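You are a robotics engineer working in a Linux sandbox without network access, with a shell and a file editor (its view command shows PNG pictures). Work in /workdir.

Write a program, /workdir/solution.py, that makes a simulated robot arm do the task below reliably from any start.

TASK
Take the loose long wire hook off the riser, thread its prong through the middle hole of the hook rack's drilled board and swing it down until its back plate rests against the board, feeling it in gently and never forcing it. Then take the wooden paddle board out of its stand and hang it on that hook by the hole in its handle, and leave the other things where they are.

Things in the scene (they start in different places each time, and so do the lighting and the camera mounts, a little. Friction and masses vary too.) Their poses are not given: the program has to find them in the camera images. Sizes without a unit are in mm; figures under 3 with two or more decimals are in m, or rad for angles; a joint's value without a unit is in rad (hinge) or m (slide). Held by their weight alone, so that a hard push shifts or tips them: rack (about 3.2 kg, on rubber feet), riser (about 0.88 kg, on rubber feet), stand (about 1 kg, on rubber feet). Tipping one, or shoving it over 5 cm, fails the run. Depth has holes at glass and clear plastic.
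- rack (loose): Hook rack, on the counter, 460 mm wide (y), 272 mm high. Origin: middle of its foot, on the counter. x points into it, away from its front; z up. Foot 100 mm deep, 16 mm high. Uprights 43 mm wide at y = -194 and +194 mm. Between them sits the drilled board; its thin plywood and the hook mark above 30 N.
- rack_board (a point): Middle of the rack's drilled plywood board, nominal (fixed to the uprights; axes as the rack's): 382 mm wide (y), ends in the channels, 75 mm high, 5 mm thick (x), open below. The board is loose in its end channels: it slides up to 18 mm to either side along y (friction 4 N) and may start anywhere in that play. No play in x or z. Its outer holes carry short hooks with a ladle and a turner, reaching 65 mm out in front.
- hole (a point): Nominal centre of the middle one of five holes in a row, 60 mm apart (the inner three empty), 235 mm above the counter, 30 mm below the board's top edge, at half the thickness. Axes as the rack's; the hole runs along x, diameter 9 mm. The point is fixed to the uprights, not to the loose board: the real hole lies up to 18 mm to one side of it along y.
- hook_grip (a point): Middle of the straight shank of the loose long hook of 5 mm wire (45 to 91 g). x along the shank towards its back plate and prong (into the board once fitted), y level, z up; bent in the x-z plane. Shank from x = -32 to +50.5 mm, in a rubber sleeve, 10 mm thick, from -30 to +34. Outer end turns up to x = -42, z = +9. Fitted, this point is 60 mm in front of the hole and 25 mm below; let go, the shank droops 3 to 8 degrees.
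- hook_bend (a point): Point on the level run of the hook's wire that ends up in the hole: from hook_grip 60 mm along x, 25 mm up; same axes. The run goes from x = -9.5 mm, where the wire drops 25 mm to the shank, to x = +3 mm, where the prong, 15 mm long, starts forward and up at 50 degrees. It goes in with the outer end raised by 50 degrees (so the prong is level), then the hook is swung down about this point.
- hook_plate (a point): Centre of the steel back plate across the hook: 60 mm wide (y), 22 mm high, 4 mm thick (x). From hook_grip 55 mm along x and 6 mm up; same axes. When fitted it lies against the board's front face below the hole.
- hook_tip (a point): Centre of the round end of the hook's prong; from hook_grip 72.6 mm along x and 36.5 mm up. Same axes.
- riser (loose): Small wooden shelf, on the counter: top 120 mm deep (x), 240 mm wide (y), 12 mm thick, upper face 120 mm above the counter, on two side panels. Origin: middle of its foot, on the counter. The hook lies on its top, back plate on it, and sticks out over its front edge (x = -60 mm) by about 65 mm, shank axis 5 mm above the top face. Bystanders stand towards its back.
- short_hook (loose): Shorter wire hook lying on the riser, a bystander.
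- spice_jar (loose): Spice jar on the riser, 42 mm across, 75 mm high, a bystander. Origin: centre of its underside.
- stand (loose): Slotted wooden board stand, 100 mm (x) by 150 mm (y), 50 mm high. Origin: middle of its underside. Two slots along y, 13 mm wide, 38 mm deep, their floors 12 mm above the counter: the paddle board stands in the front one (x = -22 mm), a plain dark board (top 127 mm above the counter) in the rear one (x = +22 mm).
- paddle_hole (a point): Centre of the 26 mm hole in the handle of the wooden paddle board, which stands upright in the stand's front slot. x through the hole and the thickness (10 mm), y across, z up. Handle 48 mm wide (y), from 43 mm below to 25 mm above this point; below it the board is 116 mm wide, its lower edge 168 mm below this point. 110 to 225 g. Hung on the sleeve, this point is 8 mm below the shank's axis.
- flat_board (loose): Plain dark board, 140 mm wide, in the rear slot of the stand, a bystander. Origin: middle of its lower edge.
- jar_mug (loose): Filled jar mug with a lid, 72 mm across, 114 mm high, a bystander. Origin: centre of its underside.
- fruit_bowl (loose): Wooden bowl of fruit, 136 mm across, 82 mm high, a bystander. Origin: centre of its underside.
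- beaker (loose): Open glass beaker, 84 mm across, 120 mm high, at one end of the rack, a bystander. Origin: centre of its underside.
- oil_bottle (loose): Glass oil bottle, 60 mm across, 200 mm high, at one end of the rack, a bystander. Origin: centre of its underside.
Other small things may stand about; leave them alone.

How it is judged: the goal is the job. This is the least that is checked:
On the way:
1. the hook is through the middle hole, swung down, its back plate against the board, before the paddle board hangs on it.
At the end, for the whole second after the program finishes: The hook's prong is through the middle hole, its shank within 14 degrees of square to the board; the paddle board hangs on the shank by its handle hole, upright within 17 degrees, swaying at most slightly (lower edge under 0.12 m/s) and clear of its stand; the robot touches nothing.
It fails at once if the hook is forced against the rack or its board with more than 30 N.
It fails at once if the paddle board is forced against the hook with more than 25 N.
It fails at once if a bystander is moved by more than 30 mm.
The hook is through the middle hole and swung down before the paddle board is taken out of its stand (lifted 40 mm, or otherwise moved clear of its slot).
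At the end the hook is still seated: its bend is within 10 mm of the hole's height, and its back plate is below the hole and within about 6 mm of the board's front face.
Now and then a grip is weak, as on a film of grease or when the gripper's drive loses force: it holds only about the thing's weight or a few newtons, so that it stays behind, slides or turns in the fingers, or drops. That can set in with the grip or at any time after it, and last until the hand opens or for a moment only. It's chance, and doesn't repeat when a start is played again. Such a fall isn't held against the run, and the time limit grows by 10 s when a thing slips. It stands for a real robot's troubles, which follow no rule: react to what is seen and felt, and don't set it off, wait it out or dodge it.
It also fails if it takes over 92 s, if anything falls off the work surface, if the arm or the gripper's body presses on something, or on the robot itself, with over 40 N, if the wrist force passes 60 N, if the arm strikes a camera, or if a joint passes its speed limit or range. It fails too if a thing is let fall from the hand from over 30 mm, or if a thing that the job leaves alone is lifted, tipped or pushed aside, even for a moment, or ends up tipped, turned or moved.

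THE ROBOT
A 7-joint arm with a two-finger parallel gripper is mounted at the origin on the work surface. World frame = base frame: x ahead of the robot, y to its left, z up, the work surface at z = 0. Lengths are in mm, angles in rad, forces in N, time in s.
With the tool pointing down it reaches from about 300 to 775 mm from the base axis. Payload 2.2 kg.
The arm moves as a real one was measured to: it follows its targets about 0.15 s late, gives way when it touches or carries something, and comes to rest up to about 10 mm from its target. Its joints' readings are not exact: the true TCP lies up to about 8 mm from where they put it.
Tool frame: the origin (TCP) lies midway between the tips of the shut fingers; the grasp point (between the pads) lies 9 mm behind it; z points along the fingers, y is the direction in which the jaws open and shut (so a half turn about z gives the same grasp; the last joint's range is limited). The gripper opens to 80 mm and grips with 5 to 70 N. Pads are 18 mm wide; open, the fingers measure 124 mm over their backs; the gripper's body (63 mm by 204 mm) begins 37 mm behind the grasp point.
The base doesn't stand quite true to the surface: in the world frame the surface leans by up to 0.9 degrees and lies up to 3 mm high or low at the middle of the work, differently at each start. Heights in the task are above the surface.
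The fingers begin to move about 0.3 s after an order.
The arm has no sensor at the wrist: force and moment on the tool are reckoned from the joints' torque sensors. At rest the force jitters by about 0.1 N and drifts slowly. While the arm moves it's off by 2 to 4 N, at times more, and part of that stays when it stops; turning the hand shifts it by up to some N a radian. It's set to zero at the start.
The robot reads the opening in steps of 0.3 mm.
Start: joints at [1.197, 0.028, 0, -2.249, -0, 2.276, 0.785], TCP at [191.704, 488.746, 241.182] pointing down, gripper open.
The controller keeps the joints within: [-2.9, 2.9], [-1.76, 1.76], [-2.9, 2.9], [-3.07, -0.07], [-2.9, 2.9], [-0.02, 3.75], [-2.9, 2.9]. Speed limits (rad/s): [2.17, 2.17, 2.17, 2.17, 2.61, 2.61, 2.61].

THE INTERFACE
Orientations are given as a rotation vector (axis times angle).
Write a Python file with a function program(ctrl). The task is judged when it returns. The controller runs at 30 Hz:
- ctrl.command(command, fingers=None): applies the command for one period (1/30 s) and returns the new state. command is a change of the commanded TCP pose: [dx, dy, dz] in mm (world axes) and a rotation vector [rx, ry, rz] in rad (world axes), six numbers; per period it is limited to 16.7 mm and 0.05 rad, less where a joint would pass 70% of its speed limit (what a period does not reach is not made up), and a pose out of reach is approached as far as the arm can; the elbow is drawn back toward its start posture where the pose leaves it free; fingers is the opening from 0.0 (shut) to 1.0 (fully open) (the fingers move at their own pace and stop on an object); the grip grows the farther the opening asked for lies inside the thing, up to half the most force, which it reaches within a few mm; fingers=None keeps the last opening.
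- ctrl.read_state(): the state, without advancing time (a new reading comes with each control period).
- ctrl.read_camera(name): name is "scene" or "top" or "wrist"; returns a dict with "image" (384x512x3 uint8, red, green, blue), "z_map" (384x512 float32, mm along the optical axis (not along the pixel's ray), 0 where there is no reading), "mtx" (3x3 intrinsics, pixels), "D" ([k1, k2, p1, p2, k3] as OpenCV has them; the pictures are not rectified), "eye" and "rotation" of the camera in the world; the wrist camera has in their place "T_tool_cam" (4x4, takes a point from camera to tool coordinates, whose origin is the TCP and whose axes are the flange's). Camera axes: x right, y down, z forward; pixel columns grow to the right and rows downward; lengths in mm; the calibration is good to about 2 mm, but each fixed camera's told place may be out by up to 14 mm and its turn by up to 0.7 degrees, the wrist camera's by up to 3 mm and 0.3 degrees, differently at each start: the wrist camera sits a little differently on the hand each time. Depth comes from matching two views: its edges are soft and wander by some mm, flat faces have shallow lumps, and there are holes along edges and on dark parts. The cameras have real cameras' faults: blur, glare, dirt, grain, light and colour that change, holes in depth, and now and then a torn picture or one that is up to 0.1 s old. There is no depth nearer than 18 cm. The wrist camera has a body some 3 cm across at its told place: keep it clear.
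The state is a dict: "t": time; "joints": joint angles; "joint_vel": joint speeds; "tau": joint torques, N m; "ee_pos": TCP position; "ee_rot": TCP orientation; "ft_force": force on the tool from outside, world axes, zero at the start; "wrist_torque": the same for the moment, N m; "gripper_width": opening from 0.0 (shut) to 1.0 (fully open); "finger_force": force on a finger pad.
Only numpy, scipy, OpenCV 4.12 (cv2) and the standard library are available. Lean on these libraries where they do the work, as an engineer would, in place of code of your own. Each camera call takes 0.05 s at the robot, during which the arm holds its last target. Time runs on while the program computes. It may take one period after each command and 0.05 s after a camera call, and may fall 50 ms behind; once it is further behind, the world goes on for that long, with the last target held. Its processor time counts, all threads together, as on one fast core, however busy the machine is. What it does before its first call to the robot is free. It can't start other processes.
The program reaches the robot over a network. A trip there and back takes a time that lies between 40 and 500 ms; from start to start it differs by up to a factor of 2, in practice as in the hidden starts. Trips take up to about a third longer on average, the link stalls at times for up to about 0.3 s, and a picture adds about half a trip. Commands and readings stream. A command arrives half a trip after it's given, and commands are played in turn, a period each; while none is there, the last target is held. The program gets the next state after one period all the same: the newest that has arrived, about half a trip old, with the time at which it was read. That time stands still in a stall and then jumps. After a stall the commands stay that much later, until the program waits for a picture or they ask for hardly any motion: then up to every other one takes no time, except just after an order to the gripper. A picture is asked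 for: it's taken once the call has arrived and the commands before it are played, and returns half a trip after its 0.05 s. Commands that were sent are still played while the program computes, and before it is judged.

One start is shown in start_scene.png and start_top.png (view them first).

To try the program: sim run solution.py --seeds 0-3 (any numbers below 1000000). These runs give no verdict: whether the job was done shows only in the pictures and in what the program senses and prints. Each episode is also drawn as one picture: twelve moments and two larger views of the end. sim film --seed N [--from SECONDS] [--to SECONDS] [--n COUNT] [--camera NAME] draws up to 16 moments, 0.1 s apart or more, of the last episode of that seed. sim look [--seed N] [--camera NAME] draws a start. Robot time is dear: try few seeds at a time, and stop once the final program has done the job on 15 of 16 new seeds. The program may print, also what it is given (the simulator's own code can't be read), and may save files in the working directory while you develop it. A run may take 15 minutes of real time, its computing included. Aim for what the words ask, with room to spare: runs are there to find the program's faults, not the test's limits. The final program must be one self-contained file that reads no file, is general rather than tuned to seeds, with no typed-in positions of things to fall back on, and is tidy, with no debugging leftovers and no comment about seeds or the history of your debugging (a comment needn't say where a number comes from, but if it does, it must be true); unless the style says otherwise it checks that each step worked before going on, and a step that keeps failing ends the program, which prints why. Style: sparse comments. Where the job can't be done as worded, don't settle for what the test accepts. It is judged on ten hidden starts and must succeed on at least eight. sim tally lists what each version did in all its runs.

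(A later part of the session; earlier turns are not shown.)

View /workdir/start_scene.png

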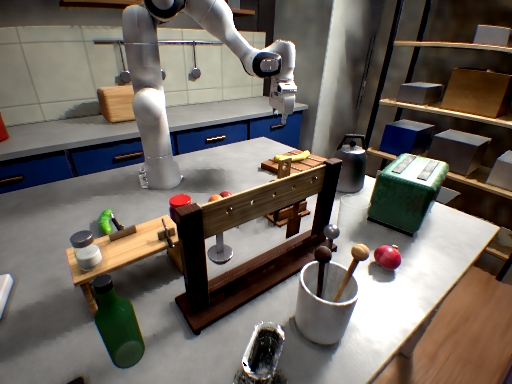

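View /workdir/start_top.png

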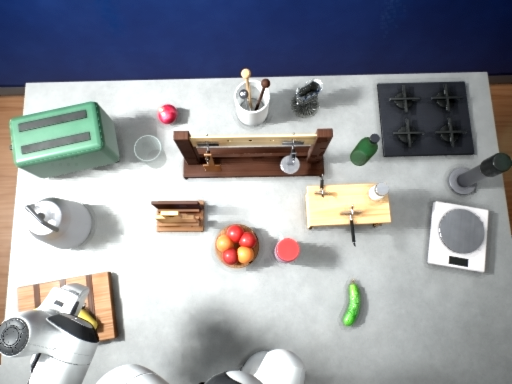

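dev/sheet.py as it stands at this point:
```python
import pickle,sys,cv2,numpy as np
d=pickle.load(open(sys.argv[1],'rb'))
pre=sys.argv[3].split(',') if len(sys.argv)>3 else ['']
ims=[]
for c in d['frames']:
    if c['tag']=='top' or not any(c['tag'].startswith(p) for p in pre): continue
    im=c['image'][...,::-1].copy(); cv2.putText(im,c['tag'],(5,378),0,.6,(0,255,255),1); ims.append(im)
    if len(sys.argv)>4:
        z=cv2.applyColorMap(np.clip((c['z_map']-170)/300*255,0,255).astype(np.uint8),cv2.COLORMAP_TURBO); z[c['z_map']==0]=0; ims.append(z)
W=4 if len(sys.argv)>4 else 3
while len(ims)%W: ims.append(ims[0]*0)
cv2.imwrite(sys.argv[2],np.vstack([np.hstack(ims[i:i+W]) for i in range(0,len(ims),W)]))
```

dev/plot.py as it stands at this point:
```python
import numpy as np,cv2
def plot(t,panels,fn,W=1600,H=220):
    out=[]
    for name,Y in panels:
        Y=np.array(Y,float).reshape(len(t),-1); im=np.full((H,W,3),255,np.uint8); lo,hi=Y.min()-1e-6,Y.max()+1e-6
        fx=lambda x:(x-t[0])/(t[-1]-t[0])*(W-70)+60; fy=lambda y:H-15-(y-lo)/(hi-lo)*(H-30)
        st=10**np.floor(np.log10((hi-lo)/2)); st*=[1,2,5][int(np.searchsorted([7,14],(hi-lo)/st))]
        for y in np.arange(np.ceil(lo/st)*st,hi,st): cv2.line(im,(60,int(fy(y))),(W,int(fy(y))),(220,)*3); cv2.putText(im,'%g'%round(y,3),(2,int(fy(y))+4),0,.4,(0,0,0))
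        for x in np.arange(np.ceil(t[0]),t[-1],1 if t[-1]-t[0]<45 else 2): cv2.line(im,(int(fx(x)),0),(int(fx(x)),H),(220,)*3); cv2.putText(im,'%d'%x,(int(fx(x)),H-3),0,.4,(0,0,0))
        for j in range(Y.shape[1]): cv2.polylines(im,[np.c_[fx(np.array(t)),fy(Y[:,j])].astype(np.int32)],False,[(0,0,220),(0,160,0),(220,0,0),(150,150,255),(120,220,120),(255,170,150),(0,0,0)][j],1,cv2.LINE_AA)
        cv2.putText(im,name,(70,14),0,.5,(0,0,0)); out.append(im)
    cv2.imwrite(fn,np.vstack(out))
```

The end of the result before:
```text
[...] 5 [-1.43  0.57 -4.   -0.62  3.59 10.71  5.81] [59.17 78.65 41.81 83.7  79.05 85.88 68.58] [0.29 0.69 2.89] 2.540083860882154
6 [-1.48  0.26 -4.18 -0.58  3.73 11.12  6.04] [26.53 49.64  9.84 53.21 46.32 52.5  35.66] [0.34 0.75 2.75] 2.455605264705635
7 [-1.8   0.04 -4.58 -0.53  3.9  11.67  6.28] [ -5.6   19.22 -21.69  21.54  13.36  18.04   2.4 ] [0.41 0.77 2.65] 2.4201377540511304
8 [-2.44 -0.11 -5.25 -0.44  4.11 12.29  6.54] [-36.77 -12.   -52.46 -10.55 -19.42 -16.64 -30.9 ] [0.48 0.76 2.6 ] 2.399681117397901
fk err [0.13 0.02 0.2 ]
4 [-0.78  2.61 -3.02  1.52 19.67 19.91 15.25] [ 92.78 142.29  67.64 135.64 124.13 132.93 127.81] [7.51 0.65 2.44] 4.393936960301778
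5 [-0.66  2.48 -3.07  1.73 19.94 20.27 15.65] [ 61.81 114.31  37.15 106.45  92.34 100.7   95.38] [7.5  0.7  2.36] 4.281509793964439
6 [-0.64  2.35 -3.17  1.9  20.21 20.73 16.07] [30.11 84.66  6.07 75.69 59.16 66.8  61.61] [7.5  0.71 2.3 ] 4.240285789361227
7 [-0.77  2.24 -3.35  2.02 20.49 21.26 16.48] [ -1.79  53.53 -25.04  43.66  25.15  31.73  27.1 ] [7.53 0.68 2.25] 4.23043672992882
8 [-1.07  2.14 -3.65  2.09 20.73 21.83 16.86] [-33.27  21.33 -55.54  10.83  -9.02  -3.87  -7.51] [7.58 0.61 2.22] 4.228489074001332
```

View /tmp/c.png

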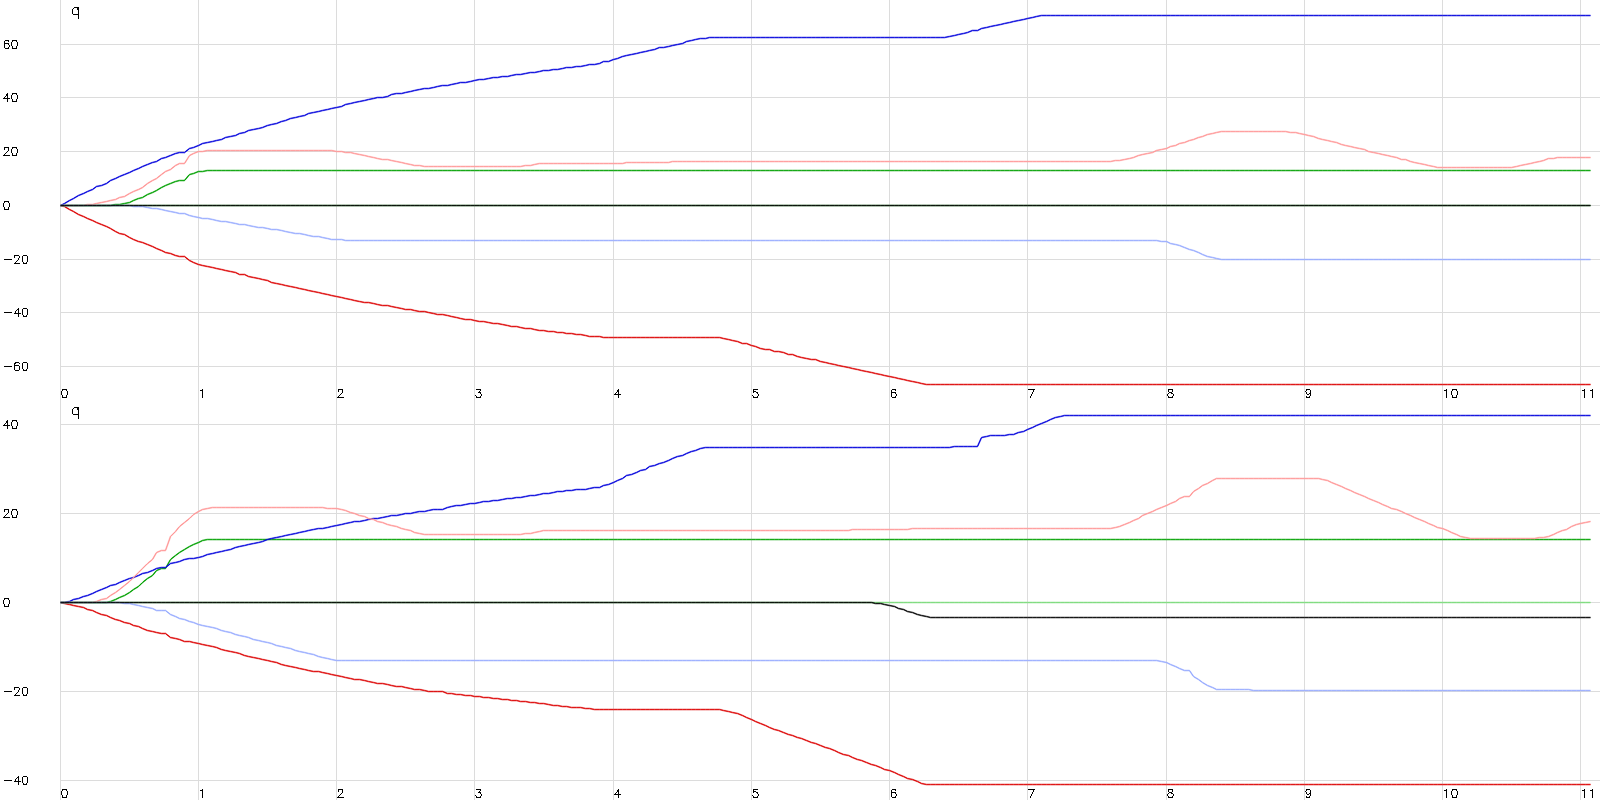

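```bash
cd /workdir; cat > dev/core.py <<'E'
import cv2
import numpy as np
from scipy.optimize import least_squares
from scipy.spatial.transform import Rotation

DT = 1 / 30
X, Y, Z = np.eye(3)
ORIGIN = np.zeros(3)
PADS = np.array([0, 0, -9.0])

WIRE = np.array([[-42, 0, 9], [-32, 0, 0], [50.5, 0, 0], [50.5, 0, 25], [63, 0, 25], [72.6, 0, 36.5]])
HOOK_RODS = [(a, b, 2.5) for a, b in zip(WIRE, WIRE[1:])] + [(-30 * X, 34 * X, 5.0)]
PLATE = (np.array([55, 0, 6.0]), np.array([2, 30, 11.0]))
KNEE, TIP = WIRE[4], WIRE[5]


class Failed(Exception):
    pass


def pose(p=ORIGIN, yaw=0.0, pitch=0.0, roll=0.0):
    """Angles in degrees; a positive pitch turns x downwards."""
    T = np.eye(4)
    T[:3, :3] = Rotation.from_euler("ZYX", [yaw, pitch, roll], degrees=True).as_matrix()
    T[:3, 3] = p
    return T


def rigid(p, rotvec):
    T = np.eye(4)
    T[:3, :3] = cv2.Rodrigues(np.asarray(rotvec, float))[0]
    T[:3, 3] = p
    return T


def apply(T, p):
    return p @ T[:3, :3].T + T[:3, 3]


def shifted(T, d):
    return rigid(d, ORIGIN) @ T


def turn(A, B):
    return Rotation.from_matrix(B[:3, :3] @ A[:3, :3].T).as_rotvec()


def yaw_of(T):
    return np.degrees(np.arctan2(-T[0, 1], T[1, 1]))


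def grasp(p, tilt):
    """Tool pose with the pads at p, jaws along y, fingers tilted forward from straight down."""
    return pose(p, pitch=-tilt, roll=180) @ pose(-PADS)


inv, norm = np.linalg.inv, np.linalg.norm


def capped(v, most):
    return v * min(1.0, most / max(norm(v), 1e-9))


class Arm:
    """Streams poses and trims out the arm's friction error at a chosen point of the tool."""
    LAG = 7

    def __init__(self, ctrl):
        self.ctrl = ctrl
        self.take(ctrl.read_state())
        self.sent = self.goal = self.T
        self.past = [self.T] * self.LAG
        self.trim, self.twist = np.zeros(3), np.zeros(3)
        self.point = PADS

    def take(self, state):
        self.state, self.t, self.force = state, state["t"], state["ft_force"]
        self.T = rigid(state["ee_pos"], state["ee_rot"])
        self.width = 80 * state["gripper_width"]

    def error(self):
        return apply(self.past[0], self.point) - apply(self.T, self.point)

    def step(self, goal, gain=0.0, opening=None, give=ORIGIN):
        self.goal = goal
        want = goal.copy()
        want[:3, :3] = rigid(ORIGIN, self.twist)[:3, :3] @ goal[:3, :3]
        want[:3, 3] += apply(goal, self.point) - apply(want, self.point) + self.trim
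        delta = np.r_[want[:3, 3] - self.sent[:3, 3], turn(self.sent, want)]
        before = self.t
        self.take(self.ctrl.command(delta, None if opening is None else opening / 80))
        self.sent, self.past = want, self.past[1:] + [goal]
        if self.t > before and np.any(gain):
            e = self.error() + give
            self.trim = capped(self.trim + gain * DT * (capped(e, 6) + capped(e, 0.7) * 0.7), 35)
            self.twist = capped(self.twist + 0.5 * np.min(gain) * DT * turn(self.T, self.past[0]), 0.12)

    def path(self, goal, speed, spin=45.0):
        start, a, b = self.goal, apply(self.goal, self.point), apply(goal, self.point)
        r = turn(start, goal)
        n = int(np.ceil(1.5 / DT * max(0.15, norm(b - a) / speed, np.degrees(norm(r)) / spin)))
        for u in np.arange(1, n + 1) / n:
            s = u * u * (3 - 2 * u)
            T = rigid(ORIGIN, s * r) @ start
            yield shifted(T, a + s * (b - a) - apply(T, self.point))

    def move(self, goal, speed=280.0, gain=0.0, opening=None):
        for T in self.path(goal, speed):
            self.step(T, gain, opening)

    def hold(self, seconds, gain=0.0, opening=None):
        for _ in range(round(seconds / DT)):
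            self.step(self.goal, gain, opening)

    def settle(self, tol=1.0, limit=1.5):
        self.hold(0.25)
        for _ in range(round(limit / DT)):
            if norm(self.error()) < tol:
                break
            self.step(self.goal, 2.0)

    def rest(self):
        recent = []
        for _ in range(40):
            self.step(self.goal)
            if not recent or self.t > recent[-1][0]:
                recent.append((self.t, self.T))
            if len(recent) > 7 and np.abs(apply(recent[-4][1], 100 * X) - apply(self.T, 100 * X)).max() < 0.35:
                break

    def look(self, name="wrist"):
        shot = self.ctrl.read_camera(name)
        self.take(self.ctrl.read_state())
        return View(shot, self.T)


class View:
    _rays = {}

    def __init__(self, shot, tool):
        self.K, self.D, self.depth, self.image = shot["mtx"], shot["D"], shot["z_map"], shot["image"]
        self.tool = tool
        self.mount = shot.get("T_tool_cam")
        self.T = rigid(shot["eye"], shot["rotation"]) if self.mount is None else tool @ self.mount
        self.eye = self.T[:3, 3]

    def cloud(self):
        key = self.K.tobytes()
        if key not in self._rays:
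            h, w = self.depth.shape
            uv = np.dstack(np.meshgrid(np.arange(w), np.arange(h))).astype(float)
            n = cv2.undistortPoints(uv.reshape(-1, 1, 2), self.K, self.D).reshape(h, w, 2)
            self._rays[key] = np.dstack([n, np.ones((h, w))])
        return apply(self.T, self._rays[key] * np.where(self.depth > 0, self.depth, np.nan)[..., None])

    def project(self, p):
        c = (p - self.eye) @ self.T[:3, :3]
        n = c[..., :2] / np.maximum(c[..., 2:], 1.0)
        r2 = np.minimum((n * n).sum(-1, keepdims=True), 1.5)
        return n * (1 + self.D[0] * r2 + self.D[1] * r2 * r2) * self.K.diagonal()[:2] + self.K[:2, 2]


def fit_plane(a, b, k, tols):
    """Robust b = k0*a0 + k1*a1 + k2, starting from k."""
    A = np.c_[a, np.ones(len(a))]
    for tol in tols:
        near = np.abs(b - A @ k) < tol
        if near.sum() < 50:
            raise Failed("an expected flat face is not in view")
        k = np.linalg.lstsq(A[near], b[near], rcond=None)[0]
    return k


def blobs(P, mask, join, least):
    n, label = cv2.connectedComponents(cv2.dilate(mask.astype(np.uint8), np.ones((join, join))))
    return [P[mask & (label == i)] for i in np.flatnonzero(np.bincount(label[mask], minlength=n) >= least)]


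def outline(points, height):
    """Pose (y along the long side), depth and width of the rectangle round the points."""
    c, (a, b), angle = cv2.minAreaRect(points[:, :2].astype(np.float32))
    if a > b:
        a, b, angle = b, a, angle + 90
    return pose([*c, height], (angle + 90) % 180 - 90), a, b


def survey(view):
    P = view.cloud()
    ok = (P[..., 0] > 300) & (P[..., 0] < 850) & (np.abs(P[..., 1]) < 480)
    Q = P[ok][::7]
    k = fit_plane(Q[:, :2], Q[:, 2], np.array([0, 0, np.percentile(Q[:, 2], 35)]), (25, 12, 7, 5))
    H = np.where(ok, P[..., 2] - P[..., :2] @ k[:2] - k[2], -99)
    racks = [outline(b, 235) for b in blobs(P, (H > 225) & (H < 290), 15, 300)]
    rack = min(racks, key=lambda r: abs(r[2] - 431))[0]
    level = cv2.morphologyEx(((H > 108) & (H < 134)).astype(np.uint8), cv2.MORPH_CLOSE, np.ones((3, 3)))
    level = cv2.morphologyEx(level, cv2.MORPH_OPEN, np.ones((7, 7))) > 0
    risers = [outline(b, 120) for b in blobs(P, level & ok, 1, 800)]
    riser = min(risers, key=lambda r: abs(r[1] - 120) + abs(r[2] - 240))[0]
    hs = []
    for b in blobs(P, (H > 150) & (H < 215), 3, 30):
        T, deep, wide = outline(b, 180)
        if apply(inv(rack), T[:3, 3])[0] < -100 and norm(T[:2, 3] - riser[:2, 3]) > 200 and deep < 32:
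            hs.append((abs(wide - 52), pose(T[:3, 3])))
    return rack, riser, min(hs, key=lambda h: h[0])[1]


def box_distance(p, centre, half):
    q = np.abs(p - centre) - half
    return norm(np.maximum(q, 0), axis=-1) + np.minimum(q.max(-1), 0)


def hook_distance(p):
    d = box_distance(p, *PLATE)
    for a, b, r in HOOK_RODS:
        s = np.clip((p - a) @ (b - a) / ((b - a) @ (b - a)), 0, 1)
        d = np.minimum(d, norm(p - a - s[..., None] * (b - a), axis=-1) - r)
    return d


def find_hook(view, riser):
    P = apply(inv(riser), view.cloud())
    top = P[(np.abs(P[..., 0]) < 45) & (np.abs(P[..., 1]) < 105) & (np.abs(P[..., 2]) < 25)][::5]
    k = fit_plane(top[:, :2], top[:, 2], np.array([0, 0, np.median(top[:, 2])]), (8, 4, 2))
    H = P[..., 2] - P[..., :2] @ k[:2] - k[2]
    mask = (H > 4) & (H < 48) & (P[..., 0] > -160) & (P[..., 0] < 30) & (np.abs(P[..., 1]) < 125)
    pts = np.c_[P[mask][:, :2], H[mask]]
    out = pts[(pts[:, 0] < -75) & (pts[:, 2] < 16)]
    y0 = np.median(out[:, 1])
    pts = pts[np.abs(pts[:, 1] - y0) < 45]
    pts = pts[::max(1, len(pts) // 500)]
    fit = least_squares(lambda v: hook_distance(apply(inv(pose([v[0], v[1], 5], v[2])), pts)), [-83, y0, 0], loss="soft_l1")
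    x, y, yaw = fit.x
    print('hook', fit.x, k, np.median(np.abs(fit.fun)))
    return riser @ pose([x, y, 5 + k @ [x + 40, y, 1]], yaw)


def eye_at(T, mount, target, distance, above=0.0):
    """Tool pose, turned like T, that sees the target at an angle above the picture's middle."""
    ray = np.array([0, -np.sin(np.radians(above)), np.cos(np.radians(above))])
    return shifted(T, target - apply(T @ mount, distance * ray))
E
cat > dev/wrap.py <<'E'

import pickle as _pk, time as _tm, sys as _sys
_program = program
class _Rec:
    def __init__(s, c): s.c=c; s.log=[]; s.frames=[]; s.arm=None
    def _who(s):
        f=_sys._getframe(2); n=[]
        if isinstance(f.f_locals.get('self'),Arm): s.arm=f.f_locals['self']
        while f and f.f_code.co_name!='program':
            if not isinstance(f.f_locals.get('self'),Arm): n.append(f.f_code.co_name)
            f=f.f_back
        return n[0] if n else 'main'
    def command(s, d, fingers=None):
        w=s._who(); st=s.c.command(d,fingers); a=s.arm
        s.log.append(dict(st,who=w,goal=a.goal,trim=a.trim,twist=a.twist,err=a.error(),point=a.point)); return st
    def read_state(s): return s.c.read_state()
    def read_camera(s, n):
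        w=s._who(); c=s.c.read_camera(n); st=s.c.read_state()
        s.frames.append(dict(c,s=st,name=n,tag='top' if n=='top' else '%s %.1f'%(w,st['t']))); return c
NOTES=[]
def program(ctrl):
    np.set_printoptions(precision=2,suppress=True,linewidth=170)
    r=_Rec(ctrl)
    try: _program(r)
    finally:
        fn='/workdir/data/r_%d.pkl'%(_tm.time()*1000%1e9); print('LOG',fn)
        _pk.dump(dict(log=r.log,frames=r.frames,notes=NOTES),open(fn,'wb'))
E
cat > dev/t2.py <<'E'
def program(ctrl):
    arm=Arm(ctrl); rack,riser,pad=survey(arm.look('top')); mount=arm.look().mount
    arm.move(shifted(arm.goal,[40,-30,90]))
    arm.move(eye_at(rack@grasp(ORIGIN,38),mount,rack[:3,3],230,20)); arm.rest(); arm.look()
    arm.move(eye_at(riser@grasp(ORIGIN,25),mount,apply(riser,-60*X),235)); arm.rest()
    hook=find_hook(arm.look(),riser)
    G=hook@grasp(3*X,25)
    arm.move(shifted(G,35*Z),opening=40); arm.settle(2); arm.move(G,60,2.0); arm.settle(0.7); print(arm.error(),arm.state['joints'],arm.t)
    arm.look(); arm.hold(1.2,opening=0); print(arm.width,arm.state['finger_force']); arm.look()
    held=inv(arm.T)@hook; NOTES.append(('held',held)); print(inv(held))
    arm.move(shifted(G,60*Z),150); arm.rest(); arm.look()
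    arm.move(shifted(G,170*Z),250)
    for th,d,ab in((38,230,20),(15,190,23),(5,150,25)):
        arm.move(eye_at(rack@grasp(ORIGIN,th),mount,apply(rack,0*Y),d,ab)); arm.rest(); arm.look()
    arm.point=apply(held,TIP)
    arm.move(rack@pose(-50*X,pitch=50)@pose(-TIP)@inv(held)); arm.settle(); arm.look()
    g=arm.goal
    for i in range(60): arm.step(shifted(g,rack[:3,0]*i*0.5),2.0)
    arm.rest(); arm.look()
    print(arm.width,arm.state['finger_force'])
E
cat dev/core.py dev/t2.py dev/wrap.py > dev/x.py; sim run dev/x.py --seeds 2-4
```

```text
seed 2: ran (26.37 s, 0.16 s of it while the program computed)
  peaks (forces smoothed over 0.04 s; joint_speed as a share of its limit): {'wrist_N': 2.56, 'joint_speed': 0.57}
  printed:
    hook [-94.34   3.3    3.13] [ 0.01 -0.    6.52] 0.5388974211372144
    [-0.17  0.09 -0.51] [ 0.52  0.18  0.01 -2.48 -1.2   2.9   2.47] 11.0333
    9.203478260869565 34.99027588404715
    [[ 0.9   0.01  0.43  8.51]
     [ 0.01 -1.    0.    0.96]
     [ 0.43  0.   -0.9  -9.06]
     [ 0.    0.    0.    1.  ]]
    9.203478260869565 34.99095959588885
    LOG /workdir/data/r_217955838.pkl
seed 3: ran (26.74 s, 0.06 s of it while the program computed)
  peaks (forces smoothed over 0.04 s; joint_speed as a share of its limit): {'wrist_N': 2.54, 'joint_speed': 0.7}
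  printed:
    hook [-79.75  26.82   5.45] [ 0.01 -0.01  1.03] 0.5397242939992131
    [-1.09  1.48 -0.06] [ 1.4  -0.34 -2.02 -2.66  0.3   3.12 -0.33] 11.3833
    9.203478260869565 34.73281089216471
    [[ 0.91 -0.    0.42  7.29]
     [ 0.   -1.   -0.01 -2.42]
     [ 0.42  0.01 -0.91 -7.53]
     [ 0.    0.    0.    1.  ]]
    9.203478260869565 34.73971534520388
    LOG /workdir/data/r_217954131.pkl
seed 4: ran (26.49 s, 0.14 s of it while the program computed)
  peaks (forces smoothed over 0.04 s; joint_speed as a share of its limit): {'wrist_N': 2.53, 'joint_speed': 0.71}
  printed:
    hook [-63.67 -16.37   8.37] [-0.01 -0.02  5.66] 0.5443861132661959
    [ 0.41 -0.28 -0.44] [ 1.35 -0.38 -2.03 -2.57  0.17  2.99 -0.38] 11.6583
    9.203478260869565 34.99940366484225
    [[ 0.91  0.    0.42  7.54]
     [ 0.   -1.   -0.    0.36]
     [ 0.42  0.   -0.91 -8.25]
     [ 0.    0.    0.    1.  ]]
    9.203478260869565 34.99948466196656
    LOG /workdir/data/r_217956939.pkl
seed 2 drawn, picture: /workdir/pics/film_11_2.png
seed 3 drawn, picture: /workdir/pics/film_11_3.png
seed 4 drawn, picture: /workdir/pics/film_11_4.png
3 run
```

```bash
cd /workdir; python3 dev/sheet.py data/r_217955838.pkl /tmp/a.png; python3 dev/sheet.py data/r_217954131.pkl /tmp/b.png
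cat > dev/tr.py <<'E'
import pickle,sys; sys.path.insert(0,'dev')
from plot import *
from scipy.spatial.transform import Rotation as Rot
L=pickle.load(open(sys.argv[1],'rb'))['log']
if len(sys.argv)>3: L=[l for l in L if float(sys.argv[3])<=l['t']<=float(sys.argv[4])]
g=lambda k:np.array([l[k] for l in L]); t=g('t')
P=np.array([l['ee_pos']+Rot.from_rotvec(l['ee_rot']).apply(l['point']) for l in L])
pan=[('point',P-P[len(P)//2]),('err',np.clip(g('err'),-8,8)),('trim',g('trim')),('F',g('ft_force')-g('ft_force')[0]),('M',g('wrist_torque')-g('wrist_torque')[0]),('q',g('joints')) if len(sys.argv)<4 else ('twist',np.degrees(g('twist'))),('w,ff',np.c_[g('gripper_width')*80,g('finger_force')])]
plot(t,pan,sys.argv[2],H=190)
E
python3 dev/tr.py data/r_217954131.pkl /tmp/c.png
```

View /tmp/a.png

View /tmp/b.png

View /tmp/c.png

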